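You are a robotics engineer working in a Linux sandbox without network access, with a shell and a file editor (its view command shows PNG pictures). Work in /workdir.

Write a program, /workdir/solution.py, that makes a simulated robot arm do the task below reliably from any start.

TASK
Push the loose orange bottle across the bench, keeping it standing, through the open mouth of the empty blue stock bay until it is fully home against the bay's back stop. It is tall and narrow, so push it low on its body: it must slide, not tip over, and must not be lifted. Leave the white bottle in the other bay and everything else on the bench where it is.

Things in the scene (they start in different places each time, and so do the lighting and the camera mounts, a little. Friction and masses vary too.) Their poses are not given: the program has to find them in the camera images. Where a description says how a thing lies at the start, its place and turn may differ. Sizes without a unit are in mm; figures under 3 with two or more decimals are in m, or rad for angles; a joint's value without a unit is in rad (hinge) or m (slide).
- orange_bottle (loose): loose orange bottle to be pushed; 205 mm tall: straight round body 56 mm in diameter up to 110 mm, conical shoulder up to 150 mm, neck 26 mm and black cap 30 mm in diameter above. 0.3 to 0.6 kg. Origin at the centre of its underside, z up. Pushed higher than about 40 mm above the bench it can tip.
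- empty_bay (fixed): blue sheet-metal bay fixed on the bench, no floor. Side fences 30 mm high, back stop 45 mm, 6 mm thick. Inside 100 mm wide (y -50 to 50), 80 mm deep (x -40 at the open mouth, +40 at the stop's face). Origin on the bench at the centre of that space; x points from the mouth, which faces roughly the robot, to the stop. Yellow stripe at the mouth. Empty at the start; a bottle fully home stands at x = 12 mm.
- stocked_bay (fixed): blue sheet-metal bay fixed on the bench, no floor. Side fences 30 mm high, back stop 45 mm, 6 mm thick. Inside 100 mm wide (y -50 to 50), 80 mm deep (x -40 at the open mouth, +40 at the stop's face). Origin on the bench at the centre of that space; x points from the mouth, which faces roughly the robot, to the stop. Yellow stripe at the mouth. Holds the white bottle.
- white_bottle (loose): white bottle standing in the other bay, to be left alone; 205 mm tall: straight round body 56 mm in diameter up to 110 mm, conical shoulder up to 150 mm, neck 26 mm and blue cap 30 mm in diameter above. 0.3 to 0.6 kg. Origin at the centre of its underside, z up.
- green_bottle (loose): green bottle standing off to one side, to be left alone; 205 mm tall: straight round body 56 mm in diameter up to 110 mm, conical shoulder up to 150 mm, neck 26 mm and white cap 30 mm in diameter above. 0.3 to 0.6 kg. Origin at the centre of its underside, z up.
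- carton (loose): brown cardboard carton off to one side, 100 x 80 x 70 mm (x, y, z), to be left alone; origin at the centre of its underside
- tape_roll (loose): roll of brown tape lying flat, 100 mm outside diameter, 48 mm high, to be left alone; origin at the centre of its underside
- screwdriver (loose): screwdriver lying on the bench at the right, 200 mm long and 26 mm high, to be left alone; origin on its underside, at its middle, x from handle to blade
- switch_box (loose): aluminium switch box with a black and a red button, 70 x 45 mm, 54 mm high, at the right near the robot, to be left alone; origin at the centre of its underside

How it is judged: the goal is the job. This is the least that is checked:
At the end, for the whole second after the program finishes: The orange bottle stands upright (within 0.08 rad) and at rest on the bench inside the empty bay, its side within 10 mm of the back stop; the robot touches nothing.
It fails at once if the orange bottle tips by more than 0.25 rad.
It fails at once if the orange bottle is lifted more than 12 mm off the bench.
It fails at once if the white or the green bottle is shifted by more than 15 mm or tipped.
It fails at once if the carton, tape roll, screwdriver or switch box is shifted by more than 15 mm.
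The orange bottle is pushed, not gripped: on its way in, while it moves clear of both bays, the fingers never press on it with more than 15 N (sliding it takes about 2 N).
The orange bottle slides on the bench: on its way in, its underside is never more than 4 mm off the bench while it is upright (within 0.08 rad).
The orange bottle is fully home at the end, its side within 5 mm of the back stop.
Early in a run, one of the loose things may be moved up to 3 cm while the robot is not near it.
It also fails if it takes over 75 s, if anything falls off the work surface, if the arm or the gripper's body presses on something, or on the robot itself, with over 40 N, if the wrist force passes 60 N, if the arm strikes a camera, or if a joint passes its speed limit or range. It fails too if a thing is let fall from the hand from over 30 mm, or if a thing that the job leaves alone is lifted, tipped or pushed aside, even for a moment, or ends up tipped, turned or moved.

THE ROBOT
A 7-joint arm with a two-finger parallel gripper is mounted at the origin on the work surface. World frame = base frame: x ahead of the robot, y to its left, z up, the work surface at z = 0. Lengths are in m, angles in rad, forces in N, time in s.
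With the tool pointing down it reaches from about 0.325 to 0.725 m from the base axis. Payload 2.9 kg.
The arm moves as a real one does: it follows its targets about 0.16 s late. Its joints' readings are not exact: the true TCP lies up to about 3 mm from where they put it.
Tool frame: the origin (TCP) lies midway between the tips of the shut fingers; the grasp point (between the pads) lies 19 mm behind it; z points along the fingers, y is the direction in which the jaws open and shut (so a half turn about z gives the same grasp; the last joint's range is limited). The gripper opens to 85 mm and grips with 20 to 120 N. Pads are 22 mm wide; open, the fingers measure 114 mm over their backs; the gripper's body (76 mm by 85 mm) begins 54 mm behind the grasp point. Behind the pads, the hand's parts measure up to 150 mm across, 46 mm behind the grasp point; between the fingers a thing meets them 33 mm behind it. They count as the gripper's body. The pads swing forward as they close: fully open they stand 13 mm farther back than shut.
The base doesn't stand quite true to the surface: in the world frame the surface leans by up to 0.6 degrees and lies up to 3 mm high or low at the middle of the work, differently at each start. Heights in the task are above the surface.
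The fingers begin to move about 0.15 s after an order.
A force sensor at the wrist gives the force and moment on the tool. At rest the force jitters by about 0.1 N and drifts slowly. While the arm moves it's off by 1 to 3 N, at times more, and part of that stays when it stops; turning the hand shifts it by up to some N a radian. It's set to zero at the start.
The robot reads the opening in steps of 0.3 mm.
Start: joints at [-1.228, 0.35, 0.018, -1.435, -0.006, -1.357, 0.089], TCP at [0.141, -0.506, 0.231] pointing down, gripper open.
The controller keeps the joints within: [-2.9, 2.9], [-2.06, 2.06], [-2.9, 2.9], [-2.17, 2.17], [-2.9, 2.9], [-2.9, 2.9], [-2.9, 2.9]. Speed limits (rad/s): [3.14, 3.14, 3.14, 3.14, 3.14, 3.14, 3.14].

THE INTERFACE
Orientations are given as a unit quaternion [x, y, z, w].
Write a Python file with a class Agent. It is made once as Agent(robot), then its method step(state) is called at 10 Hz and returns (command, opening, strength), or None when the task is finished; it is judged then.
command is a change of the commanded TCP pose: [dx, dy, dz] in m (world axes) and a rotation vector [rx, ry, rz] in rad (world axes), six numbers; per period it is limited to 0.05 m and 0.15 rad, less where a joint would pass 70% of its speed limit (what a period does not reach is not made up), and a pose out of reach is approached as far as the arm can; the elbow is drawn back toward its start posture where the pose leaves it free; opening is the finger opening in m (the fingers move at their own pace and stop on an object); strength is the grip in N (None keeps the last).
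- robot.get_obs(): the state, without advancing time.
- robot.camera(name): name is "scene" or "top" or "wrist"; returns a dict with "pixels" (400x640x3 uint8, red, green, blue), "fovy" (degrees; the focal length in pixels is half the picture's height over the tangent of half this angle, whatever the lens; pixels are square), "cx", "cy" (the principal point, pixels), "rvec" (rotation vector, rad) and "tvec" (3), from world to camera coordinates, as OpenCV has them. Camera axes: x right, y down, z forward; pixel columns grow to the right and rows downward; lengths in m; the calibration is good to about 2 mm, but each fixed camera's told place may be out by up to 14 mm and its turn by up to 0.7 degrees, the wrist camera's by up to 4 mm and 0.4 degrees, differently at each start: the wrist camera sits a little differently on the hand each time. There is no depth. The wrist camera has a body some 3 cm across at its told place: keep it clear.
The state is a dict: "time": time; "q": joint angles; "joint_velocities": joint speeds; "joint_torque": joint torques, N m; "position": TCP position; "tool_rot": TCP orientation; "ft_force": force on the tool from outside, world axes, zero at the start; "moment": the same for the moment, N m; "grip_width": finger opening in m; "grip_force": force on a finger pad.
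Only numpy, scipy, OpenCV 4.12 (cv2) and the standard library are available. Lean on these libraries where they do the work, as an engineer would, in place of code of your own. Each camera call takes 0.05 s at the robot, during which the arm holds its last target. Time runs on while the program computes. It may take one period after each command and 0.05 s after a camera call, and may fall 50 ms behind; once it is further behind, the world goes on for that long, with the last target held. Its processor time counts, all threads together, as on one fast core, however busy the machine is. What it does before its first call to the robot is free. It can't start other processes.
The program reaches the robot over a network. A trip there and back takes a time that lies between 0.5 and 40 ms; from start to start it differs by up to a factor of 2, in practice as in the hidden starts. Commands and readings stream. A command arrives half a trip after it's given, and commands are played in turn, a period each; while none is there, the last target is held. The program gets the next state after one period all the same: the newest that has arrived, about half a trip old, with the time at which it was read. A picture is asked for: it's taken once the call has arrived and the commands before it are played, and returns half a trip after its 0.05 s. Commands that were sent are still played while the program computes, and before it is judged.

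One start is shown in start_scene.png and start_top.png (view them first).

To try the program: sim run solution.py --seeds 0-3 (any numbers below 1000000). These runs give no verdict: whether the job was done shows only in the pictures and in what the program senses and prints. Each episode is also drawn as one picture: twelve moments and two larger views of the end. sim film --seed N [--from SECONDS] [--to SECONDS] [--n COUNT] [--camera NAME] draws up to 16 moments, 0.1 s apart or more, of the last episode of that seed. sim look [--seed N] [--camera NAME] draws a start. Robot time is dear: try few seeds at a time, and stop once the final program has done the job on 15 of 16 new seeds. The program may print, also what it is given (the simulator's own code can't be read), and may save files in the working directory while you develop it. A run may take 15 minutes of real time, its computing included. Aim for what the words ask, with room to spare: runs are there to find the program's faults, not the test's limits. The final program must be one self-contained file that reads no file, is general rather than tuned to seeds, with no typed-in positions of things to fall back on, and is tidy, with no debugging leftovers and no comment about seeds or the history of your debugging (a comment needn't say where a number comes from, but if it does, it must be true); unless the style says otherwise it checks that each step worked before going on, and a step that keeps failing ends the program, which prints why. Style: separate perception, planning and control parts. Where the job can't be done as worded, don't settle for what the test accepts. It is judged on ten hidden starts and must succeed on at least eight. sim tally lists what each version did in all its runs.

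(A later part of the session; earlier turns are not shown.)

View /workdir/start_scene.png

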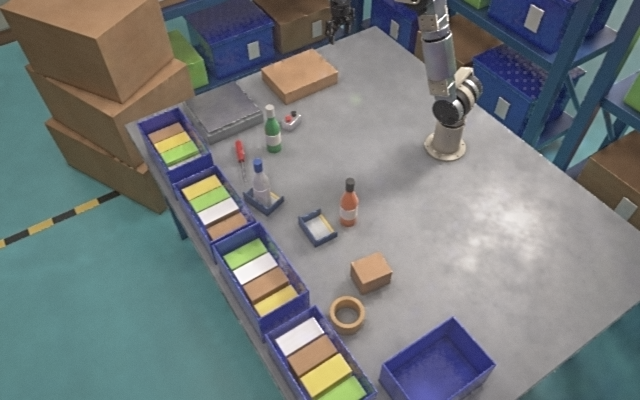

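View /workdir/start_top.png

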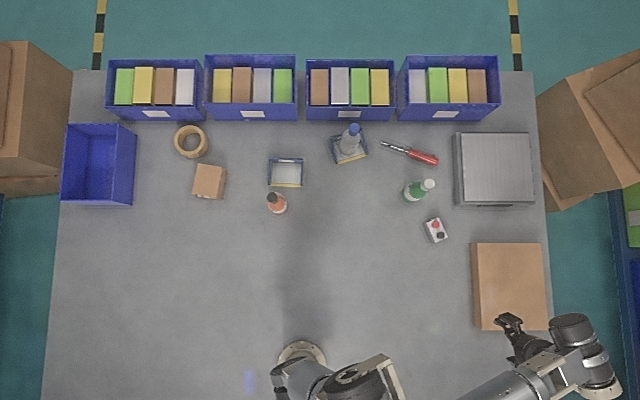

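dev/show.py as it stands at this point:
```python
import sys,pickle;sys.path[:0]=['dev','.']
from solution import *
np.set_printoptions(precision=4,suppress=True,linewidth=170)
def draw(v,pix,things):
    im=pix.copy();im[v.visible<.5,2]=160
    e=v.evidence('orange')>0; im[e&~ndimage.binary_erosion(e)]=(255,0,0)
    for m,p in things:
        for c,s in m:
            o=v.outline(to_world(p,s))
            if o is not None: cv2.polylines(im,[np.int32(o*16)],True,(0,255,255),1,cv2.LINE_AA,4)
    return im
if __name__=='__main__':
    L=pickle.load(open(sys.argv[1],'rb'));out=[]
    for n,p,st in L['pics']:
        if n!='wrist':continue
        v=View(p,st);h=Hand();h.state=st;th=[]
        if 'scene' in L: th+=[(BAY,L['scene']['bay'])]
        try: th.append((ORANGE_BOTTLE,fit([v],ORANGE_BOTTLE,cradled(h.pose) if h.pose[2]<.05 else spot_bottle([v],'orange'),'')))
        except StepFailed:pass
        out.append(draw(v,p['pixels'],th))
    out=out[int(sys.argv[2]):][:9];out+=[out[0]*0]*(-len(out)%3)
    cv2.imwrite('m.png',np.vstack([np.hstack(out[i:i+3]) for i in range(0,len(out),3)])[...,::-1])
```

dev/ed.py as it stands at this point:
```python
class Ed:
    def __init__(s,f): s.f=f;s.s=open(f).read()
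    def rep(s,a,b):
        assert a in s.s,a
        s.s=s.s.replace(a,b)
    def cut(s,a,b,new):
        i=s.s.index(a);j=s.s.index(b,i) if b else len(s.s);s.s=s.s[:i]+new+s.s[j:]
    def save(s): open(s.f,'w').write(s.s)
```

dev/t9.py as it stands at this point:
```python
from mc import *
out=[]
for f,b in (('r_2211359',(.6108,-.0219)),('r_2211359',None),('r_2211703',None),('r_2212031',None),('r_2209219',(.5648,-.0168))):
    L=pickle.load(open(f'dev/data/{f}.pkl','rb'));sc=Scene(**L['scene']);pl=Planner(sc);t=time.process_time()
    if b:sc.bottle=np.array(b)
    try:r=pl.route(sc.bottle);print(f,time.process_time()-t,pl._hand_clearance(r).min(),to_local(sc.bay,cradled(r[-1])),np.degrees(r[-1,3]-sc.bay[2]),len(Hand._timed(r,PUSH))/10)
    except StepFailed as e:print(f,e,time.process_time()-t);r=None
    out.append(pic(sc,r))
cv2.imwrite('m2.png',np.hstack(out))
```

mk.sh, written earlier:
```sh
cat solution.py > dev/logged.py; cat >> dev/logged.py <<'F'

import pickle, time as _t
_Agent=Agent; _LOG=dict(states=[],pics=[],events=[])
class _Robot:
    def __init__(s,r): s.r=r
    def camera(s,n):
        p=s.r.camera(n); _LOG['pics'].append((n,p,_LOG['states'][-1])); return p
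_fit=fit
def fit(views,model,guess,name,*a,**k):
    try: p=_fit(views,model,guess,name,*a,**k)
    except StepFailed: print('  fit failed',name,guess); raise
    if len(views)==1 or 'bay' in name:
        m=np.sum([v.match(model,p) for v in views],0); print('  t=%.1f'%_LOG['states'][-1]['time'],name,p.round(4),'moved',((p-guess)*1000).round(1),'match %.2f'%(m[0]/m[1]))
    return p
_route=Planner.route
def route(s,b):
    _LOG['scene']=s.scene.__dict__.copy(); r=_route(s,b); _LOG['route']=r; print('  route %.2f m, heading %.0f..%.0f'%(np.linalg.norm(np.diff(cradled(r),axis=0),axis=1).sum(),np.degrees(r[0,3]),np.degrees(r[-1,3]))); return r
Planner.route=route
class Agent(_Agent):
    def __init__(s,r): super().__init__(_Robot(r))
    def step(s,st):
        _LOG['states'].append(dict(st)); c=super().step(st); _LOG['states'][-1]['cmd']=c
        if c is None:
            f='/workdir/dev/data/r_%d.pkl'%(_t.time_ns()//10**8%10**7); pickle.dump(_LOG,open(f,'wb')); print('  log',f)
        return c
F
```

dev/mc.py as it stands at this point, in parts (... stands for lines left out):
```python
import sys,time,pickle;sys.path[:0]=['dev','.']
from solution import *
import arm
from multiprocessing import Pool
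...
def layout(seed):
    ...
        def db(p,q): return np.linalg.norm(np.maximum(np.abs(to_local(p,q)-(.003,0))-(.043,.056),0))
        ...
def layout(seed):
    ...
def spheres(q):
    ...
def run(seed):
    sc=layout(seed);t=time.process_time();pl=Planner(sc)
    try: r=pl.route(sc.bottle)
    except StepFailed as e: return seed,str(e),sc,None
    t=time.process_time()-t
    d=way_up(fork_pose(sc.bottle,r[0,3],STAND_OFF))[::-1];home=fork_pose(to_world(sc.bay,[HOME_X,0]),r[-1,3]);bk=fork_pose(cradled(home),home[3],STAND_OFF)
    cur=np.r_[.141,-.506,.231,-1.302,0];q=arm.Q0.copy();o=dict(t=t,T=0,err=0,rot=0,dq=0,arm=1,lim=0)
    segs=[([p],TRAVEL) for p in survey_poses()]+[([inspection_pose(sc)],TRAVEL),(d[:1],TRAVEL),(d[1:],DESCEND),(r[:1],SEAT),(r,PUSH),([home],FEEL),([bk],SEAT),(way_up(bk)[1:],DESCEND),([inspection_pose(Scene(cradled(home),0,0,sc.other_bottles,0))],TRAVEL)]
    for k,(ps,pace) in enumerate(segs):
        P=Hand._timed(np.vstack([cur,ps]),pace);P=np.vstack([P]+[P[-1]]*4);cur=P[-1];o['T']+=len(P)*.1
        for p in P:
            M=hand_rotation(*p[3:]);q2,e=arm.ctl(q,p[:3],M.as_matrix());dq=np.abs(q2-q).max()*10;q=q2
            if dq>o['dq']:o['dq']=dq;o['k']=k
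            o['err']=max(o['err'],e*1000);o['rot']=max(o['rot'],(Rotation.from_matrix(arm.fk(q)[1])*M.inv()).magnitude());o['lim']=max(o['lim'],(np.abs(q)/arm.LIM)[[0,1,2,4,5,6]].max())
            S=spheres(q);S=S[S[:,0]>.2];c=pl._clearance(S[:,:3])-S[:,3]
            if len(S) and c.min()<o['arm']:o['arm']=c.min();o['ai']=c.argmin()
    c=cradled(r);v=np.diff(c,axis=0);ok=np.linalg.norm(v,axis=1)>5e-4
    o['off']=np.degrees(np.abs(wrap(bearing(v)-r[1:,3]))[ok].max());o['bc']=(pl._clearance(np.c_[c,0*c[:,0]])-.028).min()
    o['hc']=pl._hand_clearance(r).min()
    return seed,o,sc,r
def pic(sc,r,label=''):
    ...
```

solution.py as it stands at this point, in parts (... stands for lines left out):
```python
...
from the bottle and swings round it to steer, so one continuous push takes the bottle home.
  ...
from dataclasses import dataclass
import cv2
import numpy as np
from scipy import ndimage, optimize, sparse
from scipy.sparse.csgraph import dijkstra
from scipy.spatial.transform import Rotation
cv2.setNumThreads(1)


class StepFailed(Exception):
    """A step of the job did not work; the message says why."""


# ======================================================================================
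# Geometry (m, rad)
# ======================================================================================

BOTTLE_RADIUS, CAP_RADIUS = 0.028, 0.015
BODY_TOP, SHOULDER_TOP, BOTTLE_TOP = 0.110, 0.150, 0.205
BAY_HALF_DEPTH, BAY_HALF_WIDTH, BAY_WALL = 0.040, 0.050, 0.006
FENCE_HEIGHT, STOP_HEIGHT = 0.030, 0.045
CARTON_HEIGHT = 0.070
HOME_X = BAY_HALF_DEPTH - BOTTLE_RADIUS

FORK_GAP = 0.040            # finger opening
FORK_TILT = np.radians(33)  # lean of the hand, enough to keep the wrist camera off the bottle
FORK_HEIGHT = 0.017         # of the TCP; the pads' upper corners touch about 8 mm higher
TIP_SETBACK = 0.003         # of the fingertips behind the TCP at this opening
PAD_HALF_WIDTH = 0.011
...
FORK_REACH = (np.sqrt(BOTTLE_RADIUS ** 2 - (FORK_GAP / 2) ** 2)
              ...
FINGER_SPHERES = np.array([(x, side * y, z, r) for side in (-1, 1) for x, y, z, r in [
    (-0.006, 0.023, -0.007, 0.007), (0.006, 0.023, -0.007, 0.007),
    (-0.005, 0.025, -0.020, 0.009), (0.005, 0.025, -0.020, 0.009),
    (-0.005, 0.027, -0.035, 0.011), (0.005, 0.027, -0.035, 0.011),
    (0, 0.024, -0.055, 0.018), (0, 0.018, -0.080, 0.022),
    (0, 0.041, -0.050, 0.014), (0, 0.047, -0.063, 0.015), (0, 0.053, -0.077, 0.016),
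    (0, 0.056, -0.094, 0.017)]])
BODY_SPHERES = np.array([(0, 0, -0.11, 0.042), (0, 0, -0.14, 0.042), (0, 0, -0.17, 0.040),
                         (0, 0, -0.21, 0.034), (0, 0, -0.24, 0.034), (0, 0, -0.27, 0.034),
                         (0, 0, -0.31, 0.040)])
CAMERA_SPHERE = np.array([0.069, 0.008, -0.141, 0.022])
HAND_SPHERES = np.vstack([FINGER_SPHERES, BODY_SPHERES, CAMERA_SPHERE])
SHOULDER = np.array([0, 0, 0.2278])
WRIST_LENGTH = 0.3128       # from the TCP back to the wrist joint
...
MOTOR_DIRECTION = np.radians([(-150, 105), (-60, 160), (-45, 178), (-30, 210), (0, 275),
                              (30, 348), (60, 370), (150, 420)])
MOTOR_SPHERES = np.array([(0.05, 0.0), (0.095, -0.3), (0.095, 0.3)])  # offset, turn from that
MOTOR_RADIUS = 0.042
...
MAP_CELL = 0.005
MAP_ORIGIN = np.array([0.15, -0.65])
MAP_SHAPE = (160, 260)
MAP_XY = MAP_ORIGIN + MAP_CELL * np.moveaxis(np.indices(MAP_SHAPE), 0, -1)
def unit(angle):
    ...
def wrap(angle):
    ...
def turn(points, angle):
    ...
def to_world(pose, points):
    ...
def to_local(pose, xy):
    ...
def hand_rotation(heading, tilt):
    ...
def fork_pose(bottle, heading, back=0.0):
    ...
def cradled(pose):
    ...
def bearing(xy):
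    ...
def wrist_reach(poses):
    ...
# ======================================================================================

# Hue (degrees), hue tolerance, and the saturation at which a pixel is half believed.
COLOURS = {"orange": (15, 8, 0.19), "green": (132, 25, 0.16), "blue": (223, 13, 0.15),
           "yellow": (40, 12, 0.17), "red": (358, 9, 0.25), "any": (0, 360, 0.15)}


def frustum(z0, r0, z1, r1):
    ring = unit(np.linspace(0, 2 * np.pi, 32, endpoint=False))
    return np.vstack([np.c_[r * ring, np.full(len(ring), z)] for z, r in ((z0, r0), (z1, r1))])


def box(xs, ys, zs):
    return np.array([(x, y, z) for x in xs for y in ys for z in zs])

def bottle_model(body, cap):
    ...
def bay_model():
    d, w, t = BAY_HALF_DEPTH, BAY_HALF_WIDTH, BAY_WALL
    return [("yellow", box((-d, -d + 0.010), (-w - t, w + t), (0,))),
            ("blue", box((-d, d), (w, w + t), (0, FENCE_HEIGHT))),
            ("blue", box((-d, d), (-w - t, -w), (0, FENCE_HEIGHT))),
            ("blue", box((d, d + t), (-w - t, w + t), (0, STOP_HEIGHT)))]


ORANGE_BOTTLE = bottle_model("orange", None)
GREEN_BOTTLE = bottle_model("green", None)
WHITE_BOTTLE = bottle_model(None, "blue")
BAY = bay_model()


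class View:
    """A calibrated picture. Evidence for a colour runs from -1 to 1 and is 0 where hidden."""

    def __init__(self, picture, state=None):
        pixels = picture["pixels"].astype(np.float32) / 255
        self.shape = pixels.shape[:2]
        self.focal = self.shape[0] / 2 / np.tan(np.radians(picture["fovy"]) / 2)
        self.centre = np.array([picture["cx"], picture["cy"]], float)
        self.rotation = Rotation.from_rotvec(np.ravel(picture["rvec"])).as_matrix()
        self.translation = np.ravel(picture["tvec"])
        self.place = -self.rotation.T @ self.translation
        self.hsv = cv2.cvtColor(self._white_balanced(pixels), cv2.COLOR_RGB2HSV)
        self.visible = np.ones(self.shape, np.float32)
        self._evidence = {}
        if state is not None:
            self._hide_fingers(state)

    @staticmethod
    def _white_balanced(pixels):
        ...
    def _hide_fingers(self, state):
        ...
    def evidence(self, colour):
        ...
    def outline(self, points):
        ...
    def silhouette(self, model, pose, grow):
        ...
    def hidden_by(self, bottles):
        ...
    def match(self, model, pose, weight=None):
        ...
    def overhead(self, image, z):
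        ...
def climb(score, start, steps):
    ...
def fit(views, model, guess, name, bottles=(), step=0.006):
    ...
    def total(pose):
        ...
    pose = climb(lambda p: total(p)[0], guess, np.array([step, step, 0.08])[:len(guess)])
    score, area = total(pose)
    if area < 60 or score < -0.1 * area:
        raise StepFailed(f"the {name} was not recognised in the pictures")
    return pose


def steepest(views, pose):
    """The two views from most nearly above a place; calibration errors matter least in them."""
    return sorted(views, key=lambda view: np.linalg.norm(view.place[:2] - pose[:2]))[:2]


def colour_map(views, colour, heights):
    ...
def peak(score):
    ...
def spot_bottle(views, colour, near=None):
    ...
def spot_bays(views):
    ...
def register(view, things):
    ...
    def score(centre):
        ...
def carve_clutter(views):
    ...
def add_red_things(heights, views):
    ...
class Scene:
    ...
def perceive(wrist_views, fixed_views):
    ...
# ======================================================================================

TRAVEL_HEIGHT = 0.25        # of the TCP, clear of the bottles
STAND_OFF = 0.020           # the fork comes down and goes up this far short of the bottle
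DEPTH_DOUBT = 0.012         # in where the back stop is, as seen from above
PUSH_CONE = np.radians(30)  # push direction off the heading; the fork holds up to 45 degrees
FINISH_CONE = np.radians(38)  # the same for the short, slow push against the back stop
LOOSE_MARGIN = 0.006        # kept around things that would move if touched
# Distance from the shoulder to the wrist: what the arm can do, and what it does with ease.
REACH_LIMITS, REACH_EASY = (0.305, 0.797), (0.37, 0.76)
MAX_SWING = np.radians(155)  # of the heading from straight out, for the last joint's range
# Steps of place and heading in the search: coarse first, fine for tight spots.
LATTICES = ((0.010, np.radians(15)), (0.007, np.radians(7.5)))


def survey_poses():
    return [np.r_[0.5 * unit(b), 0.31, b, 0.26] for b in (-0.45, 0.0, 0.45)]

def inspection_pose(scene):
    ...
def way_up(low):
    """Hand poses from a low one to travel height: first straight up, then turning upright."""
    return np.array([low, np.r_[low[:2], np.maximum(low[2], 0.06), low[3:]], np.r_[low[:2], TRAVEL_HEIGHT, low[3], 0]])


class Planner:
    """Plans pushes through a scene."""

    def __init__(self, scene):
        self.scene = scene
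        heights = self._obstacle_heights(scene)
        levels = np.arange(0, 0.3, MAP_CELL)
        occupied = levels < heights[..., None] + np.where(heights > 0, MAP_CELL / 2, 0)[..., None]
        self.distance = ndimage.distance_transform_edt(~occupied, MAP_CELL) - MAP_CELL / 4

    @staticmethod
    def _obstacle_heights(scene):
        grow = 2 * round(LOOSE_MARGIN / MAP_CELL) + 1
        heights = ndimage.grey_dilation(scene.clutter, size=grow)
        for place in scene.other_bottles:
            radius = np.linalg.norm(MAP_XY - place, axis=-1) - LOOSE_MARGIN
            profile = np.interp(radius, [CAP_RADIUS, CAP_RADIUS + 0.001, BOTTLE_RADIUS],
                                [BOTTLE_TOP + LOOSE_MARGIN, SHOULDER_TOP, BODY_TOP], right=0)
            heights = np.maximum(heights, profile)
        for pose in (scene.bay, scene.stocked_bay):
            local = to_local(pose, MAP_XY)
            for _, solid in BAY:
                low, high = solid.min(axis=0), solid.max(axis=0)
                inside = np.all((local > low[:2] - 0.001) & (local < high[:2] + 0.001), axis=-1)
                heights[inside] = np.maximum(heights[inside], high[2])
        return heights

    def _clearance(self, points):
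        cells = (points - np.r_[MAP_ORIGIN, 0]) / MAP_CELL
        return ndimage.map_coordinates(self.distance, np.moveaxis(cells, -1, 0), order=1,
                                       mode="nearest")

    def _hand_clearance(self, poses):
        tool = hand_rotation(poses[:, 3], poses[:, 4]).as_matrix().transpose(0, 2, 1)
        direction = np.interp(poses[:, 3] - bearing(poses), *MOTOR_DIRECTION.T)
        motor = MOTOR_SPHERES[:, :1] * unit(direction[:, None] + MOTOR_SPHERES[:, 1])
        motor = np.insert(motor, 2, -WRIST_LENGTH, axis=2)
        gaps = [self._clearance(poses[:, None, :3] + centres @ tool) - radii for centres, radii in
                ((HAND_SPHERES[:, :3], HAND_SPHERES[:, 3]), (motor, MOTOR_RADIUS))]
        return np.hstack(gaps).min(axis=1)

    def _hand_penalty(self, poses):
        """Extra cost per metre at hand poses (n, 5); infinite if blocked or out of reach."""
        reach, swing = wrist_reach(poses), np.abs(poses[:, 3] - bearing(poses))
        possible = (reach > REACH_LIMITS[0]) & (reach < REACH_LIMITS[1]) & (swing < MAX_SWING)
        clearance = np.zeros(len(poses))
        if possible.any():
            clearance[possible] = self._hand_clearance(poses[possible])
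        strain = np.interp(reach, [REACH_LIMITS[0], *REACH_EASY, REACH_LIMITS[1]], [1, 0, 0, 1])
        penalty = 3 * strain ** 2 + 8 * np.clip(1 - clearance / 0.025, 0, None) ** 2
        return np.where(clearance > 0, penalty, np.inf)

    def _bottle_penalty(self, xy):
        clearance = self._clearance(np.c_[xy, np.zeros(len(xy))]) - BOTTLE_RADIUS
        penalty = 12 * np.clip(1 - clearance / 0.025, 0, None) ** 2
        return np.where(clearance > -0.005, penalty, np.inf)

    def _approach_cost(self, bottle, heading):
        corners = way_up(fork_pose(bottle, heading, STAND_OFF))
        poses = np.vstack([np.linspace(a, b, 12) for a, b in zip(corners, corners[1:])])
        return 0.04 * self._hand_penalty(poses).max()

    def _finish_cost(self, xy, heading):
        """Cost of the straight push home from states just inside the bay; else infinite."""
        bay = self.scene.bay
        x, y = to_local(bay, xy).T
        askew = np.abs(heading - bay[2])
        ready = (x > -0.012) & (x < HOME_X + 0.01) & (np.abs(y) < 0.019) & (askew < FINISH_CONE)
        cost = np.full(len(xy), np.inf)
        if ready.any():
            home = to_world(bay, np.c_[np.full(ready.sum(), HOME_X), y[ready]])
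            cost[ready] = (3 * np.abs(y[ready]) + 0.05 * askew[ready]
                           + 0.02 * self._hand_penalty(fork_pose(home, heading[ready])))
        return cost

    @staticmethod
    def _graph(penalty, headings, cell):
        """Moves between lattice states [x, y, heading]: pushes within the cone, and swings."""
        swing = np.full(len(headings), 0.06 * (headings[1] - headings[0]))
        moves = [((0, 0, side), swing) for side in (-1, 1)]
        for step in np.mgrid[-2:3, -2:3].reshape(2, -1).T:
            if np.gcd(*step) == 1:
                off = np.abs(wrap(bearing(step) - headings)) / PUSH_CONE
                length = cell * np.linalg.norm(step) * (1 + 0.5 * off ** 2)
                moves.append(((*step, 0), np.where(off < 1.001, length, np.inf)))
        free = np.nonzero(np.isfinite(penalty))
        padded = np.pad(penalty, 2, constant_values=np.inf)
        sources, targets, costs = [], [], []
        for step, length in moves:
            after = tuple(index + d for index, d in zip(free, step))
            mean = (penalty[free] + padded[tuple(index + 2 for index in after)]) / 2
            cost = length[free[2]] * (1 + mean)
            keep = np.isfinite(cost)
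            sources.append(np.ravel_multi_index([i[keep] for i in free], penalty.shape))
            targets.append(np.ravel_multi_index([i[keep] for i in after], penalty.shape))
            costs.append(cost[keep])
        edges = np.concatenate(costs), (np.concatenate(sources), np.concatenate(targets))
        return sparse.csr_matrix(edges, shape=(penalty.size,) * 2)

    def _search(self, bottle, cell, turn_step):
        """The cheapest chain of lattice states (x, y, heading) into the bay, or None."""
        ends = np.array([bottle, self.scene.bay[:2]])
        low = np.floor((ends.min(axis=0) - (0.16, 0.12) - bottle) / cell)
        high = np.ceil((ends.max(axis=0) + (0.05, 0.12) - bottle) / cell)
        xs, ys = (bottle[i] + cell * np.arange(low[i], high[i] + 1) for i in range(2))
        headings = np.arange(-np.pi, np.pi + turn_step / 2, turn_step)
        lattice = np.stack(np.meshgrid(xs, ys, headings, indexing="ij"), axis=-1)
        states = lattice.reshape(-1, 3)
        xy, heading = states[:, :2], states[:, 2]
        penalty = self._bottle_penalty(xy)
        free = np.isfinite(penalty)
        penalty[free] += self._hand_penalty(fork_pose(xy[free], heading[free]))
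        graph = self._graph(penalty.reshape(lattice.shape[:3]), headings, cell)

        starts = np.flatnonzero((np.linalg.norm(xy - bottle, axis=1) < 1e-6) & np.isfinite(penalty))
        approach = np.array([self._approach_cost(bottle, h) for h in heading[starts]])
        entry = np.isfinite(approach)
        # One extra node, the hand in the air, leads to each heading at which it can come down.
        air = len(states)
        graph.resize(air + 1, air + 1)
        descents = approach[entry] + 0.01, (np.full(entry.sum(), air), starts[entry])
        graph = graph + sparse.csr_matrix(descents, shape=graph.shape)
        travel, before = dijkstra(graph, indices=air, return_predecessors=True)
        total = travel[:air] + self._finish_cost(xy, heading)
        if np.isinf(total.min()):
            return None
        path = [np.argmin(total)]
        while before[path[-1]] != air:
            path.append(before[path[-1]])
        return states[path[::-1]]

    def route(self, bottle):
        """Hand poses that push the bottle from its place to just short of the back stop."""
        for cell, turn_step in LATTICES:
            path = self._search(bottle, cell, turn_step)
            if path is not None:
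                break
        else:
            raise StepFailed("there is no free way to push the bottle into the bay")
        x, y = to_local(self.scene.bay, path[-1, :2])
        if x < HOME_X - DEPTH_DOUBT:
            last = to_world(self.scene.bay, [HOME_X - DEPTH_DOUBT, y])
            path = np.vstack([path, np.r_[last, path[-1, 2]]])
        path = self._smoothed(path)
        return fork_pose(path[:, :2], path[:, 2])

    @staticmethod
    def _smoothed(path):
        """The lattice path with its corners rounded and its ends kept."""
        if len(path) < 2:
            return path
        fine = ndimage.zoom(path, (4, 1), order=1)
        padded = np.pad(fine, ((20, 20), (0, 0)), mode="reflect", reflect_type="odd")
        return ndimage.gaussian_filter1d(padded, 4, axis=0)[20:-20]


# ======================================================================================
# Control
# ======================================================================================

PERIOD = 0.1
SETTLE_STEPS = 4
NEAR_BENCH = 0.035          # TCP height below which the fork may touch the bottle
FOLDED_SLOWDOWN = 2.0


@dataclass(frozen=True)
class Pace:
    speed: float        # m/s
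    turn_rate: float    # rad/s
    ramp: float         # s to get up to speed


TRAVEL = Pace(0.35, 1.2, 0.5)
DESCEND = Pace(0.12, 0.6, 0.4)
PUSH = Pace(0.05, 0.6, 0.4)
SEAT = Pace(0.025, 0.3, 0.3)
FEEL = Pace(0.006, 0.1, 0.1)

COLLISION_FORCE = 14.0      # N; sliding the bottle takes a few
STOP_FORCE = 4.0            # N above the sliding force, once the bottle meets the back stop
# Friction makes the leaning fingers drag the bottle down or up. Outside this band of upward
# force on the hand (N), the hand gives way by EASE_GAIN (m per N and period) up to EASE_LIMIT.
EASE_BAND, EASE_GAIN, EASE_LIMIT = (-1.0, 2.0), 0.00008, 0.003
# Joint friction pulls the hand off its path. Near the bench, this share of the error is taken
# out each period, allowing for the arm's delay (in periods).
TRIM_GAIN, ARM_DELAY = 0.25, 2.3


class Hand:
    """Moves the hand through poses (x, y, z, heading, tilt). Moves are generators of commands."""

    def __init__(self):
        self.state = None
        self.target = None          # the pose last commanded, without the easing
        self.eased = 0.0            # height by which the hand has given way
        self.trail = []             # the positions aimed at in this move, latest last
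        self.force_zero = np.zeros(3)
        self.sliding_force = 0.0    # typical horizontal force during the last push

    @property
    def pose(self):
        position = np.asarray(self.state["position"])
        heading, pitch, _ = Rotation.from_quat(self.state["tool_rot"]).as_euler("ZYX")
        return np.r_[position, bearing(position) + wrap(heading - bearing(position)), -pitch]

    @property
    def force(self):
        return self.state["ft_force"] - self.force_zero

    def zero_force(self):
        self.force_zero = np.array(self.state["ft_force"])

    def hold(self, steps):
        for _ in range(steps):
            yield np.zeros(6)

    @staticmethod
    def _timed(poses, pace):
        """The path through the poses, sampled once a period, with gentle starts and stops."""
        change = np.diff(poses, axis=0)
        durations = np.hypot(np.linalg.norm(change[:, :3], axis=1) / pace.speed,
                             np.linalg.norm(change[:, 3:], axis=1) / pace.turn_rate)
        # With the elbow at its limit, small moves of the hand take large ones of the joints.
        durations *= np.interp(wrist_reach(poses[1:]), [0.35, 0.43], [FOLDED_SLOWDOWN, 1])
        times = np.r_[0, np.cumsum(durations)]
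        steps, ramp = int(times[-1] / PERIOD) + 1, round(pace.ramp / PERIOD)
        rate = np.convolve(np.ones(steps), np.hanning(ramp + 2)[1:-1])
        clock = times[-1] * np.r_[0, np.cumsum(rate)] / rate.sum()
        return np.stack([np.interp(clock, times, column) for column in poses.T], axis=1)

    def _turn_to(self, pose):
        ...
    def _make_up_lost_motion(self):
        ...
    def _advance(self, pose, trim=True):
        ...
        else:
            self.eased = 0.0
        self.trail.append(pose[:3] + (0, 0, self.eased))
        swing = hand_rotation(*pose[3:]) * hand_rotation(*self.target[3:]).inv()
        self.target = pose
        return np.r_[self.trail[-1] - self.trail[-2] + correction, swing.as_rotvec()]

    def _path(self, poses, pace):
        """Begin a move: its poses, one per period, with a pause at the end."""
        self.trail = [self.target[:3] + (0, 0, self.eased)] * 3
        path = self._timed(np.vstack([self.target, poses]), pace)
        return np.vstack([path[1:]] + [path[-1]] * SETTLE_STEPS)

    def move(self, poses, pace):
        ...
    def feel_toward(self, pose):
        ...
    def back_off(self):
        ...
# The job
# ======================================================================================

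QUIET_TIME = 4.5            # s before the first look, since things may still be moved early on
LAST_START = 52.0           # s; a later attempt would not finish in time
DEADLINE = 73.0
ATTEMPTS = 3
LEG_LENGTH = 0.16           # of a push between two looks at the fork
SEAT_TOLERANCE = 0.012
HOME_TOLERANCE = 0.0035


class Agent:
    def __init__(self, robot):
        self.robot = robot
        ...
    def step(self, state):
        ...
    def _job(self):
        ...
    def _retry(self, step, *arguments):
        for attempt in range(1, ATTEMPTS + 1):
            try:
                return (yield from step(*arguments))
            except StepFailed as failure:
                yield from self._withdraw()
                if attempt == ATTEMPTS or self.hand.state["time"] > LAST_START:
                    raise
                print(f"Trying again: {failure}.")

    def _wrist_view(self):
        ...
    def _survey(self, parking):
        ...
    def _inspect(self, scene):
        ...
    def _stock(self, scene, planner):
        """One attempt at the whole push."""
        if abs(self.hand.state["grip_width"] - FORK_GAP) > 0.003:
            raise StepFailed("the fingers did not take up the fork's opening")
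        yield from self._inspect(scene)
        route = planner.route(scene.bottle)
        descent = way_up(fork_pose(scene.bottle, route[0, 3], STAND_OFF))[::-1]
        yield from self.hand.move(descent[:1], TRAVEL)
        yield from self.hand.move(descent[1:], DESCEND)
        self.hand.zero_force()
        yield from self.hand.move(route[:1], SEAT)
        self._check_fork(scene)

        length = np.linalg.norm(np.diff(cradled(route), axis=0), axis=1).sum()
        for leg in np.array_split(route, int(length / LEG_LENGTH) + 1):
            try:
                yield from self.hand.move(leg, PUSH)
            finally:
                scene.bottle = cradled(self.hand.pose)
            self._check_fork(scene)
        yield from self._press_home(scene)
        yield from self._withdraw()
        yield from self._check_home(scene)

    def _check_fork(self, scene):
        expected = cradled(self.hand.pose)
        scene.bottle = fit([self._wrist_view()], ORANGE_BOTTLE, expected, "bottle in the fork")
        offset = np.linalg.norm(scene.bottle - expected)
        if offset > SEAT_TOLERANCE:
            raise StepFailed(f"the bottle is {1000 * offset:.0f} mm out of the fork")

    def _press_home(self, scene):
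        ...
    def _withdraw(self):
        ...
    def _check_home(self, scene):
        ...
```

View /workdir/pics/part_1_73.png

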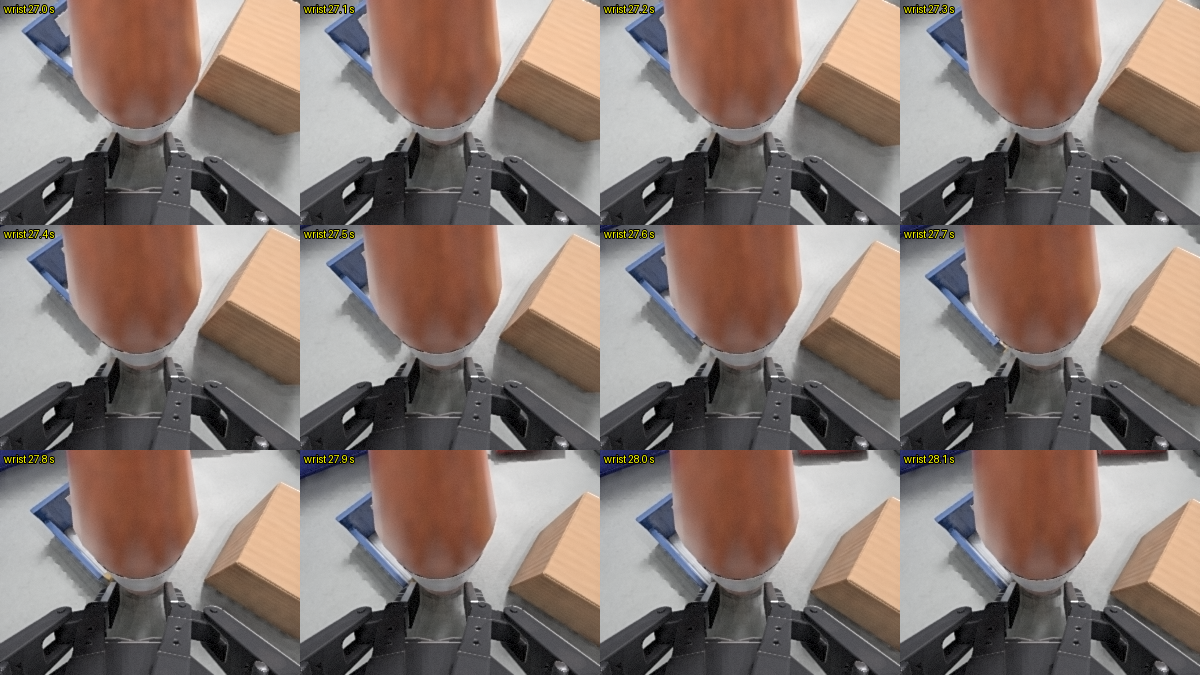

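```bash
cd /workdir; cat > dev/t10.py <<'E'
from show import *
import glob,arm
np.set_printoptions(precision=1)
for f in sorted(glob.glob('dev/data/r_*.pkl'))[1:]:
    L=pickle.load(open(f,'rb'));P=L['pics'];sc=Scene(**L['scene']);print(f[-11:],(L['states'][0]['q']-arm.Q0)*1000,sc.bay*1000)
    for n,p,st in P:
        if n!='wrist':continue
        v=View(p,st);h=Hand();h.state=st;B=list(sc.other_bottles)
        try:b=fit([v],ORANGE_BOTTLE,cradled(h.pose) if h.pose[2]<.05 else spot_bottle([v],'orange'),'');B.append(b)
        except StepFailed:b=None
        o='   t%.0f z%.2f hd%4.0f '%(st['time'],h.pose[2],np.degrees(h.pose[3]))
        if h.pose[2]<.05 and b is not None:o+='seat %s '%(turn(b-cradled(h.pose),-h.pose[3])*1000)
        for q0 in(sc.bay,sc.stocked_bay):
            try:q=fit([v],BAY,q0,'',B);m=v.match(BAY,q,v.hidden_by(B));o+=' | %s %.2f a%d'%((q-q0)*1000,m[0]/m[1],m[1])
            except StepFailed:o+=' | -'
        print(o)
E
python3 dev/t10.py
```

```text
2202474.pkl [ 4.2  4.9  4.3 -6.4  5.   1.3  1.7] [669.9 -91.8  36.5]
   t7 z0.32 hd -26  | [ 4.4 -0.4  9. ] 0.55 a3292 | [ 6.8  4.7 12.5] 0.64 a1216
   t8 z0.31 hd   0  | [-0.2 -0.   1.3] 0.66 a2482 | [ 2.1  2.  -0.5] 0.61 a1767
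   t10 z0.31 hd  26  | [-5.   3.4 13.2] 0.70 a3208 | [-1.7 -0.5 -0.5] 0.76 a1630
   t15 z0.25 hd  -2  | [ 1.8 -2.2 -0.5] 0.77 a1996 | [ 5.2  0.8 13.2] 0.60 a2252
   t21 z0.01 hd -60 seat [ 2.2 -3.8]  | [-0.9 -4.4 12.5] 0.67 a6308 | -
   t27 z0.02 hd   0 seat [-1.1 -1.4]  | [-0.5 -5.3 26.7] 0.34 a6313 | -
   t36 z0.25 hd  -7  | [ 2.3 -0.3  9.7] 0.66 a2389 | [ 3.4  1.8 35.7] 0.91 a1766
   t42 z0.01 hd  -0 seat [ 0.6 -3.9]  | [-0.6 -4.5 12. ] 0.40 a6732 | -
   t43 z0.01 hd  -0 seat [ 1.6 -6.2]  | [-0.9 -4.3  0.2] 0.43 a6830 | -
   t50 z0.25 hd  -7  | [ 2.4 -0.6 11.3] 0.63 a2436 | [ 3.6  1.6 34.6] 0.91 a1820
   t56 z0.01 hd  14 seat [ 1.1 -2.2]  | [-0.3 -4.8 22.9] 0.61 a7676 | -
   t57 z0.01 hd  15 seat [ 0.8 -1.8]  | [-0.7 -4.8 25.8] 0.64 a7492 | -
2208087.pkl [-4.2 -0.1  4.2 -6.4 -0.1  0.7  1.4] [ 622.  -259.2  -97.4]
   t7 z0.31 hd -26  | [-0.1 -0.2 -7.6] 0.56 a2639 | [ 7.3  3.6 -5.1] 0.92 a2279
   t8 z0.31 hd   0  | [-5.  -1.4  0.5] 0.50 a3304 | [ 1.5  0.9 -8.9] 0.82 a1651
   t10 z0.31 hd  26  | [ -9.6  -2.3 -39.4] 0.77 a1590 | [-2.4 -1.7  0.4] 0.69 a1263
   t13 z0.25 hd  10  | - | [ -0.7  -1.6 -11.5] 0.68 a1908
   t21 z0.02 hd-119 seat [-2.3  0.3]  | - | [ 3.2  1.6 11.6] 0.68 a12526
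   t26 z0.02 hd -93 seat [-2.6  0.1]  | [-3.2 -2.6  2.1] 0.88 a1579 | [ 3.8  0.  28.8] 0.86 a3017
   t30 z0.02 hd -82 seat [-2.2 -1. ]  | [  0.1  -3.3 -13.3] 0.48 a13619 | -
   t34 z0.02 hd -16 seat [-1.4  0.5]  | [-1.9 -4.1 -7.2] 0.12 a5715 | -
   t44 z0.25 hd -22  | [0.3 0.2 4.2] 0.68 a2463 | [ 6.8  3.  19.1] 0.89 a1313
2209219.pkl [-4.  -0.2  4.2  0.2  5.   1.   1.7] [531.3 221.  -87.3]
   t7 z0.31 hd -26  | [ 8.9  3.5 18.9] 0.84 a1921 | [ 2.4  0.5 -0. ] 0.70 a1590
   t8 z0.31 hd   0  | [4.6 2.1 1.1] 0.85 a2593 | [ -2.4  -0.3 -31.5] 0.72 a1363
   t10 z0.31 hd  26  | [ 0.2  0.1 -1.6] 0.60 a2116 | [ -6.5   2.6 -22.9] 0.62 a1265
   t13 z0.25 hd  -0  | [ 3.2  0.4 -1.3] 0.82 a3161 | [-3.5  0.6 -9.6] 0.60 a1234
   t21 z0.02 hd-150 seat [-0.3  5. ]  | [ -1.2  -7.  -13.6] 0.97 a3501 | [ 0.5 -5.3 -9.2] 0.80 a4433
   t32 z0.01 hd  47 seat [-2.   0.8]  | [ 3.8 -7.5 20.2] 0.90 a3701 | [-3.2 -8.7 71.2] 0.70 a6633
   t39 z0.02 hd 127 seat [-2.1  0.7]  | [ 3.8 -9.4 -4.3] 0.64 a26833 | -
   t47 z0.02 hd  -1 seat [-1.3  1.2]  | [ 2.5 -2.7 21. ] 0.30 a6836 | -
   t58 z0.25 hd  22  | [ 2.1 -0.2  3.1] 0.82 a1959 | [-3.8 -0.8  4.3] 0.80 a1721
2210058.pkl [-4.2  4.7  4.2  0.3  0.1  1.4  2. ] [552.3  -9.8 162.4]
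   t7 z0.31 hd -26  | [ 1.9  0.3 -5.9] 0.55 a3147 | [ 5.2 -0.4  0.8] 0.76 a2612
   t8 z0.31 hd   0  | [ 0. -0. -0.] 0.63 a1881 | [ 1.9 -0.  -4.2] 0.78 a1657
   t10 z0.31 hd  26  | [-3.2  2.1 -0.2] 0.72 a2610 | [-1.5  0.5 -8.8] 0.81 a2070
   t14 z0.25 hd  15  | [-4.   1.5  2.1] 0.71 a4318 | [-3.   1.   6.1] 0.84 a1362
   t22 z0.02 hd-120 seat [-0.5 -3.2]  | [-6.7  3.7  0.9] 0.69 a10328 | [-5.5  3.1 -0.4] 0.89 a6283
   t27 z0.02 hd -66 seat [-1.4 -2.1]  | [-6.4 -3.9 -6.1] 0.46 a15936 | [-4.3 -3.2 15.6] 0.80 a2681
   t33 z0.02 hd  15 seat [-0.4 -2.4]  | [-2.2 -4.7 12. ] 0.49 a6909 | -
   t44 z0.25 hd  -0  | [ 1.3 -0.8  6.2] 0.38 a2345 | [ 4.3 -1.9 -3.2] 0.68 a2075
2211359.pkl [ 4.1 -0.2  4.3 -6.3  4.8  1.   1.5] [ 663.1  203.  -268.6]
   t7 z0.31 hd -26  | [ 6.6  1.5 54. ] 0.64 a1346 | [  1.7  -0.7 -15.7] 0.78 a1991
   t9 z0.31 hd   0  | [2.  0.6 8.8] 0.54 a3163 | [ -2.3   0.3 -13.2] 0.83 a1910
   t11 z0.31 hd  26  | [-1.6 -0.7  8. ] 0.61 a2839 | [ -6.1   2.8 -31.3] 0.88 a2084
   t14 z0.25 hd  -2  | [ 0.  -0.  16.3] 0.56 a4407 | [ -3.    1.4 -20.6] 0.85 a2902
   t22 z0.01 hd  60 seat [ 2.2 -6.8]  | - | [ -1.1  -4.  -48.6] 0.81 a4002
   t25 z0.01 hd 104 seat [-2.1 -1.9]  | [ 5.5 -1.7  2.6] 0.50 a15954 | -
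   t35 z0.25 hd  20  | [-2.7 -1.5 24.8] 0.88 a2513 | -
   t37 z0.25 hd  19  | [-2.5 -0.9 29. ] 0.88 a2540 | -
2211703.pkl [ 4.  -0.2  4.3  0.2  0.2  1.2  2. ] [ 650.5 -235.1  288. ]
   t7 z0.31 hd -26  | [ 2.6 -1.9 -6.1] 0.61 a2826 | [ 11.9   1.4 -12.6] 0.68 a871
   t9 z0.31 hd  -0  | [-5.2  1.7 21.1] 0.31 a3051 | [ 4.5  0.5 -7.7] 0.81 a1715
   t10 z0.31 hd  25  | [-10.2   3.3   7.2] 0.44 a904 | [ -2.5  -1.2 -27.1] 0.62 a1905
   t14 z0.25 hd  -3  | [ -1.4  -2.9 -13. ] 0.71 a2186 | [  6.8  -0.2 -32.9] 0.76 a1479
   t15 z0.25 hd  -5  | [-1.2 -2.6 -4.5] 0.74 a2007 | [ 14.1  -1.7 -17.3] 0.76 a1410
   t16 z0.25 hd  -5  | [-1.4 -2.7 -6.3] 0.74 a2018 | [ 13.9  -1.5 -14.9] 0.75 a1404
2212031.pkl [-3.9 -0.2  4.2  0.2 -0.2  1.1  1.5] [651.4 261.4  64.1]
   t7 z0.31 hd -26  | [ 7.3  1.1 39.5] 0.73 a163 | [  1.5   0.1 -17.4] 0.73 a1832
   t9 z0.31 hd   0  | [ 2.7  0.2 11.4] 0.73 a3650 | [ -1.6  -0.2 -13.5] 0.72 a1468
   t10 z0.31 hd  26  | [-1.7 -0.1 17.6] 0.62 a2825 | [-6.   1.9  9.5] 0.63 a2018
   t14 z0.25 hd  23  | - | [ -2.5  -1.3 -15.4] 0.73 a3007
   t15 z0.25 hd  22  | - | [ -2.6  -1.3 -18.6] 0.72 a3020
   t16 z0.25 hd  22  | - | [ -2.5  -1.3 -12.3] 0.74 a3001
2215182.pkl [ 4.1 -0.2  4.3 -6.3  4.8  1.   1.5] [ 663.1  203.  -268.6]
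   t7 z0.31 hd -26  | [ 6.6  1.5 54. ] 0.64 a1346 | [  1.7  -0.7 -15.7] 0.78 a1991
   t9 z0.31 hd   0  | [2.  0.6 8.8] 0.54 a3163 | [ -2.3   0.3 -13.2] 0.83 a1910
   t11 z0.31 hd  26  | [-1.6 -0.7  8. ] 0.61 a2839 | [ -6.1   2.8 -31.3] 0.88 a2084
   t14 z0.25 hd  -2  | [ 0.  -0.  16.3] 0.56 a4407 | [ -3.    1.4 -20.6] 0.85 a2902
   t21 z0.02 hd  60 seat [ 0.8 -5. ]  | - | [ -1.   -3.9 -37.6] 0.83 a4543
   t24 z0.02 hd 102 seat [-1.9 -1.9]  | [ 5.7 -2.2 -2.2] 0.37 a9968 | -
   t29 z0.02 hd  49 seat [-3.  -1.9]  | [ 0.4 -3.4 27.3] 0.45 a15128 | -
   t33 z0.02 hd  15 seat [-2.6 -1.8]  | [ 0.3 -0.3  4.9] 0.47 a8007 | -
   t41 z0.25 hd  17  | [-2.7 -0.2 16. ] 0.74 a2435 | [-0.7  1.4 12. ] 0.69 a163
2216392.pkl [-3.9 -0.2  4.2  0.2 -0.2  1.1  1.5] [651.4 261.4  64.1]
   t7 z0.31 hd -26  | [ 7.3  1.1 39.5] 0.73 a163 | [  1.5   0.1 -17.4] 0.73 a1832
   t9 z0.31 hd   0  | [ 2.7  0.2 11.4] 0.73 a3650 | [ -1.6  -0.2 -13.5] 0.72 a1468
   t10 z0.31 hd  26  | [-1.7 -0.1 17.6] 0.62 a2825 | [-6.   1.9  9.5] 0.63 a2018
   t14 z0.25 hd  23  | - | [ -2.5  -1.3 -15.4] 0.73 a3007
   t22 z0.02 hd  60 seat [-0.6 -1.8]  | [ 0.  -6.1 28.3] 0.83 a5116 | -
   t26 z0.02 hd  30 seat [-1.1 -0.5]  | [-1.3 -3.8 10.2] 0.86 a2953 | -
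   t29 z0.02 hd  30 seat [-1.2 -0.6]  | [ 0.5 -1.7 12.9] 0.40 a7970 | -
   t37 z0.25 hd  23  | [ 1.5  0.3 17.1] 0.83 a1778 | [-2.5  0.9  0.6] 0.79 a1468
```

```bash
cd /workdir; cat > dev/t11.py <<'E'
from show import *
import glob
obs=[];seen=set();run=-1
for f in sorted(glob.glob('dev/data/r_*.pkl'))[1:]:
    L=pickle.load(open(f,'rb'));P=L['pics'];sc=Scene(**L['scene']);k=tuple(sc.bay.round(3))
    if k in seen:continue
    seen.add(k);run+=1
    for n,p,st in P:
        if n!='wrist':continue
        v=View(p,st);h=Hand();h.state=st;B=list(sc.other_bottles)
        try:b=fit([v],ORANGE_BOTTLE,cradled(h.pose) if h.pose[2]<.05 else spot_bottle([v],'orange'),'');B.append(b)
        except StepFailed:pass
        for j,q0 in enumerate((sc.bay,sc.stocked_bay)):
            try:q=fit([v],BAY,q0,'',B)
            except StepFailed:continue
            if v.match(BAY,q,v.hidden_by(B))[1]>1300:obs.append((run,j,v.rotation,v.place,v.rotation@np.r_[q[:2],.02]+v.translation,q[:2]))
n=run+1;r,j,Rm,C,d,q=map(np.array,zip(*obs));d=d/d[:,2:]
def res(x,mode):
    g=x[:5]*mode;m=x[5:5+7*n].reshape(n,7)[r];pos=x[5+7*n:].reshape(n,2,2)[r,j]
    u=d.copy();u[:,:2]*=1+g[3]+g[4]*(d[:,:2]**2).sum(1,keepdims=True)
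    w=np.einsum('nji,nj->ni',Rm,Rotation.from_rotvec(g[:3]+m[:,:3]*.003).apply(u));c=C+np.einsum('nji,nj->ni',Rm,m[:,3:6]*.002)
    p=c+w*((.02+m[:,6]*.002-c[:,2])/w[:,2])[:,None];return np.r_[((p[:,:2]-pos)/.0015).ravel(),x[5:5+7*n]]
pos=np.zeros((n,2,2));pos[r,j]=q;x0=np.r_[np.zeros(5+7*n),pos.ravel()]
for mode in([0,0,0,0,0],[0,1,0,0,0],[0,0,1,0,0],[1,1,0,0,0],[1,1,1,0,0],[1,1,1,1,0],[1,1,1,1,1]):
    o=optimize.least_squares(res,x0,args=(np.array(mode),),x_scale='jac',loss='soft_l1');print(mode,round(o.cost,1),o.x[:5]*mode,np.std(o.fun[:2*len(r)])*1.5)
print(o.x[5:5+7*n].reshape(n,7).round(1))
E
python3 dev/t11.py
```

```text
[0, 0, 0, 0, 0] 73.7 [-0. -0. -0.  0.  0.] 1.4162486051768963
[0, 1, 0, 0, 0] 58.2 [-0.      0.0118  0.      0.     -0.    ] 1.3849260255165463
[0, 0, 1, 0, 0] 60.8 [-0.     -0.     -0.0119 -0.      0.    ] 1.428193779116829
[1, 1, 0, 0, 0] 58.2 [-0.      0.0118  0.     -0.      0.    ] 1.3849681717502458
[1, 1, 1, 0, 0] 49.2 [-0.0003  0.0102 -0.0096  0.     -0.    ] 1.3525182638580844
[1, 1, 1, 1, 0] 48.8 [-0.0002  0.0101 -0.0096 -0.0023  0.    ] 1.34902007469231
[1, 1, 1, 1, 1] 47.3 [ 0.0006  0.0102 -0.0096 -0.0045  0.0046] 1.3455312127104637
[[-0.7  1.2  1.4 -1.1 -0.   0.1 -0.7]
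 [ 0.5 -0.7 -0.3 -1.  -0.7  0.1  0.2]
 [ 0.2 -0.2  0.2 -0.3 -0.4  0.4 -0.1]
 [-0.8  0.2  0.  -2.8  0.4 -0.3 -1.4]
 [ 0.4 -0.6 -0.1 -1.2 -0.2 -0.4 -0.3]
 [ 0.2  1.2 -1.   0.5 -0.   0.1 -0.4]
 [-0.  -0.6  0.1 -0.6  0.2 -0.1 -0.4]]
```

```bash
cd /workdir; python3 - <<'E'
import sys;sys.path.insert(0,'dev')
from ed import Ed
e=Ed('solution.py')
e.rep('''\n\ndef frustum''','''# Standing turn of the wrist camera against its told pose, in camera axes; found by making
# overlapping views of the bays agree.
WRIST_CAMERA_TURN = Rotation.from_rotvec([0.0, 0.009, -0.009])
\n\ndef frustum''')
e.rep('''    """A calibrated picture. Evidence for a colour runs from -1 to 1 and is 0 where hidden."""''','''    """A calibrated picture; a wrist picture comes with the robot's state.
    Evidence for a colour runs from -1 to 1 and is 0 where the fingers are in the way."""''')
e.rep('''        if state is not None:
''','''        if state is not None:
            self.rotation = WRIST_CAMERA_TURN.inv().as_matrix() @ self.rotation
            self.translation = -self.rotation @ self.place
''')
e.rep('''def steepest''','''def bay_shift(view, scene):
    """How far from its surveyed place a close view shows the empty bay; None if mostly hidden."""
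    bottles = scene.other_bottles + [scene.bottle]
    weight = view.hidden_by(bottles)
    shift = climb(lambda d: view.match(BAY, scene.bay + np.r_[d, 0], weight)[0], [0, 0], 0.004)
    score, area = view.match(BAY, scene.bay + np.r_[shift, 0], weight)
    return shift if area > 2500 and score > 0.25 * area and np.linalg.norm(shift) < 0.015 else None


def steepest''')
# margins
e.rep("LOOSE_MARGIN = 0.006        # kept around things that would move if touched","""# Obstacles are grown by these margins; a route may use up GRAZE of them where it must.
BAY_MARGIN, CLUTTER_MARGIN, BOTTLE_MARGIN, GRAZE = 0.003, 0.005, 0.008, 0.002""")
e.rep("grow = 2 * round(LOOSE_MARGIN","grow = 2 * round(CLUTTER_MARGIN")
e.rep("LOOSE_MARGIN","BOTTLE_MARGIN")
e.rep("inside = np.all((local > low[:2] - 0.001) & (local < high[:2] + 0.001), axis=-1)","inside = np.maximum(low[:2] - local, local - high[:2]).max(axis=-1) < BAY_MARGIN")
e.rep("clearance = np.zeros(len(poses))\n        if possible","clearance = np.full(len(poses), -1.0)\n        if possible")
e.rep("np.where(clearance > 0, penalty","np.where(clearance > -GRAZE, penalty")
e.cut("    def _bottle_penalty","    def _approach_cost",'''    def _bottle_clearance(self, xy):
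        return self._clearance(np.c_[xy, np.zeros(len(xy))]) - BOTTLE_RADIUS

    def _bottle_penalty(self, xy):
        clearance = self._bottle_clearance(xy)
        penalty = 12 * np.clip(1 - clearance / 0.025, 0, None) ** 2
        return np.where(clearance > -BAY_MARGIN - 2 * GRAZE, penalty, np.inf)

    def caution(self, poses):
        """Factors by which to slow down at fork poses, so that a touch would be a light one."""
        clearance = np.minimum(self._hand_clearance(poses), self._bottle_clearance(cradled(poses)))
        return ndimage.maximum_filter1d(np.interp(clearance, [0.004, 0.013], [3.5, 1]), 7)

''')
e.rep('''    def _smoothed(path):''','''    def _smoothed(path):''')
e.rep('''\n\n# ======================================================================================
# Control''','''

def split_into_legs(route):
    """Index ranges of the route, between which to look; the last one is the way into the bay."""
    steps = np.linalg.norm(np.diff(cradled(route), axis=0), axis=1)
    along = np.r_[0, np.cumsum(steps)]
    lead_in = along[-1] - ENTRY_LENGTH
    cuts = np.linspace(0, lead_in, int(lead_in / LEG_LENGTH) + 2)[1:] if lead_in > 0.02 else []
    return np.split(np.arange(len(route)), np.searchsorted(along, cuts))


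# ======================================================================================
# Control''')
e.rep("LEG_LENGTH = 0.16           # of a push between two looks at the fork\n","")
e.rep("# Steps of place","LEG_LENGTH, ENTRY_LENGTH = 0.20, 0.11   # longest push between two looks, and the last one\n# Steps of place")
# control
e.rep("def _timed(poses, pace):","def _timed(poses, pace, caution=1.0):")
e.rep("        durations *= np.interp(wrist_reach(poses[1:]), [0.35, 0.43], [FOLDED_SLOWDOWN, 1])","        folded = np.interp(wrist_reach(poses[1:]), [0.35, 0.43], [FOLDED_SLOWDOWN, 1])\n        durations *= np.maximum(folded, caution)")
e.rep("def _path(self, poses, pace):","def _path(self, poses, pace, caution=1.0):")
e.rep("poses]), pace)\n        return np.vstack([path[1:]]","poses]), pace, caution)\n        return np.vstack([path[1:]]")
e.cut("    def move(","            stray =",'''    def move(self, poses, pace, caution=1.0):
        """Go through the poses and settle. Fails on a collision or if the arm leaves the path."""
        yield from self._make_up_lost_motion()
        passed, forces = [self.target], []
        for pose in self._path(poses, pace, caution):
            yield self._advance(pose)
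            passed.append(pose)
            forces.append(np.linalg.norm(self.force[:2]))
            force = np.linalg.norm(self.force)
            if force > COLLISION_FORCE:
                yield self._advance(passed[max(len(passed) - RECOIL_STEPS, 0)], trim=False)
                yield from self.hold(SETTLE_STEPS)
                raise StepFailed(f"the hand met a force of {force:.0f} N")
''')
e.rep("STOP_FORCE = 4.0 ","RECOIL_STEPS = 7            # periods of motion that are undone at once after a collision\nSTOP_FORCE = 4.0 ")
e.rep("COLLISION_FORCE = 14.0 ","COLLISION_FORCE = 13.0 ")
e.cut("        yield from self.hand.move(route[:1], SEAT)","        yield from self._withdraw()\n        yield from self._check_home",'''        yield from self.hand.move(route[:1], SEAT)
        shift = yield from self._push(scene, route, planner.caution(route))
        yield from self._press_home(scene, shift)
''')
e.cut("    def _check_fork","        felt =",'''    def _push(self, scene, route, caution):
        """Follow the route leg by leg, moving it over to where close looks show the bay.
        Returns that shift."""
        shift = np.zeros(2)
        for leg in split_into_legs(route):
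            view, seat_error = self._check_fork(scene)
            seen = bay_shift(view, scene)
            # Once the bottle is seated, the error in its place is the camera's own.
            new_shift = shift if seen is None else seen - (seat_error if leg[0] > 0 else 0)
            poses = route[leg]
            blend = np.minimum(np.linspace(0, 2, len(leg)), 1)[:, None]
            poses[:, :2] += shift + blend * (new_shift - shift)
            shift = new_shift
            try:
                yield from self.hand.move(poses, PUSH, caution[leg])
            finally:
                scene.bottle = cradled(self.hand.pose)
        self._check_fork(scene)
        return shift

    def _check_fork(self, scene):
        """Make sure that the bottle is in the fork; returns the view and the bottle's offset."""
        view, expected = self._wrist_view(), cradled(self.hand.pose)
        scene.bottle = fit([view], ORANGE_BOTTLE, expected, "bottle in the fork")
        error = scene.bottle - expected
        if np.linalg.norm(error) > SEAT_TOLERANCE:
            raise StepFailed(f"the bottle is {1000 * np.linalg.norm(error):.0f} mm out of the fork")
        return view, error

    def _press_home(self, scene, shift):
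        """Creep along the bay until the back stop is felt."""
        pose, bay = self.hand.target, scene.bay + np.r_[shift, 0]
        side = to_local(bay, cradled(pose))[1]
        beyond = fork_pose(to_world(bay, [HOME_X + 1.5 * DEPTH_DOUBT, side]), pose[3])
''')
e.save()
e=Ed('dev/mk.sh')
e.rep("_route=Planner.route\n","""_bs=bay_shift
def bay_shift(v,s):
    r=_bs(v,s); print('     shift',None if r is None else (r*1000).round(1)); return r
_route=Planner.route
""")
e.save()
e=Ed('dev/mc.py');e.rep("P=Hand._timed(np.vstack([cur,ps]),pace)","P=Hand._timed(np.vstack([cur,ps]),pace,pl.caution(r) if ps is r else 1)");e.save()
E
export OMP_NUM_THREADS=1 OPENBLAS_NUM_THREADS=1; python3 dev/t9.py;  python3 dev/mc.py 128 | grep -v "'dq': 2"; sh dev/mk.sh;  for s in 73 66; do sim run dev/logged.py --seeds $s; done 2>&1 | tee dev/out.txt
```

```text
r_2211359 0.2942238480000001 -0.001142744723494486 [0.    0.014] 30.38917640246317 9.4
r_2211359 0.13671624100000024 -0.0019335276473830976 [0.    0.016] 30.38917640246317 2.6
r_2211703 1.5014926489999998 -0.0026084227629418182 [ 0.    -0.017] -31.500219623441133 8.8
r_2212031 0.3241222969999997 -0.004134861189260352 [0.    0.001] 26.329662738258246 6.2
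r_2209219 0.2493744720000004 0.01134740214182895 [0.    0.002] 5.000087293530005 27.4
t [0.489 0.62  0.807 1.197 2.206]
T [26.8  29.17 32.85 38.72 56.2 ]
err [0.007 0.008 0.009 0.012 0.014]
rot [0. 0. 0. 0. 0.]
dq [0.692 0.85  1.254 1.409 2.15 ]
arm [0.015 0.036 0.066 0.129 0.173]
lim [0.532 0.568 0.736 0.881 0.985]
k [ 4.  4.  4.  7. 11.]
ai [0. 0. 2. 2. 4.]
off [ 5.205 12.854 17.86  32.561 48.715]
bc [-0.005  0.008  0.009  0.01   0.011]
hc [-0.005  0.007  0.011  0.013  0.015]
seed 73: ran (19.63 s, 3.48 s of it while the program computed)
  peaks (forces smoothed over 0.04 s; joint_speed as a share of its limit): {'wrist_N': 2.67, 'joint_speed': 0.16}
  printed:
      t=10.5 empty bay [ 0.65   -0.2379  0.2974] moved [ 0.  -2.9 57.4] match 0.43
      t=10.5 stocked bay [ 0.648   0.077  -0.2288] moved [-2.   2.  11.2] match 0.68
      t=14.1 orange bottle [ 0.5814 -0.0508] moved [ 1.4 -0.8] match 0.84
    Trying again: there is no free way to push the bottle into the bay.
      t=15.9 orange bottle [ 0.581  -0.0509] moved [ 1.  -0.9] match 0.85
    Trying again: there is no free way to push the bottle into the bay.
      t=17.6 orange bottle [ 0.5812 -0.0506] moved [ 1.2 -0.6] match 0.84
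    Stopped: there is no free way to push the bottle into the bay.
      log /workdir/dev/data/r_2218937.pkl
seed 73 drawn, picture: /workdir/pics/film_19_73.png
1 run
seed 66: ran (45.84 s, 1.71 s of it while the program computed)
  peaks (forces smoothed over 0.04 s; joint_speed as a share of its limit): {'wrist_N': 7.64, 'joint_speed': 0.5}
  printed:
      t=10.5 empty bay [ 0.6056 -0.2052  0.0668] moved [  0.6  -0.2 -13.2] match 0.45
      t=10.5 stocked bay [0.5403 0.2305 0.2962] moved [ 0.3  0.5 56.2] match 0.56
      t=14.3 orange bottle [ 0.6146 -0.067 ] moved [-0.4  3. ] match 0.78
      route 0.28 m, heading -120..-15
      t=21.5 bottle in the fork [ 0.613  -0.0719] moved [-1.  -2.3] match 0.78
         shift None
      t=27.2 bottle in the fork [ 0.5085 -0.1747] moved [ 0.8 -0.9] match 0.61
         shift [-6.7 -5.5]
      t=34.5 bottle in the fork [ 0.5998 -0.2076] moved [0.4 0.7] match 0.44
      t=44.3 orange bottle [ 0.6184 -0.2038] moved [-1.6  1.2] match 0.70
      t=44.3 bay [ 0.6058 -0.2065  0.0725] moved [ 0.2 -1.4  5.7] match 0.38
    Done: the bottle is home (gap to the back stop seen as -0.8 mm).
      outside bay: max force 5.3 pad 1.7; z 0.0108..0.0243
      log /workdir/dev/data/r_2219732.pkl
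seed 66 drawn, picture: /workdir/pics/film_20_66.png
1 run
```

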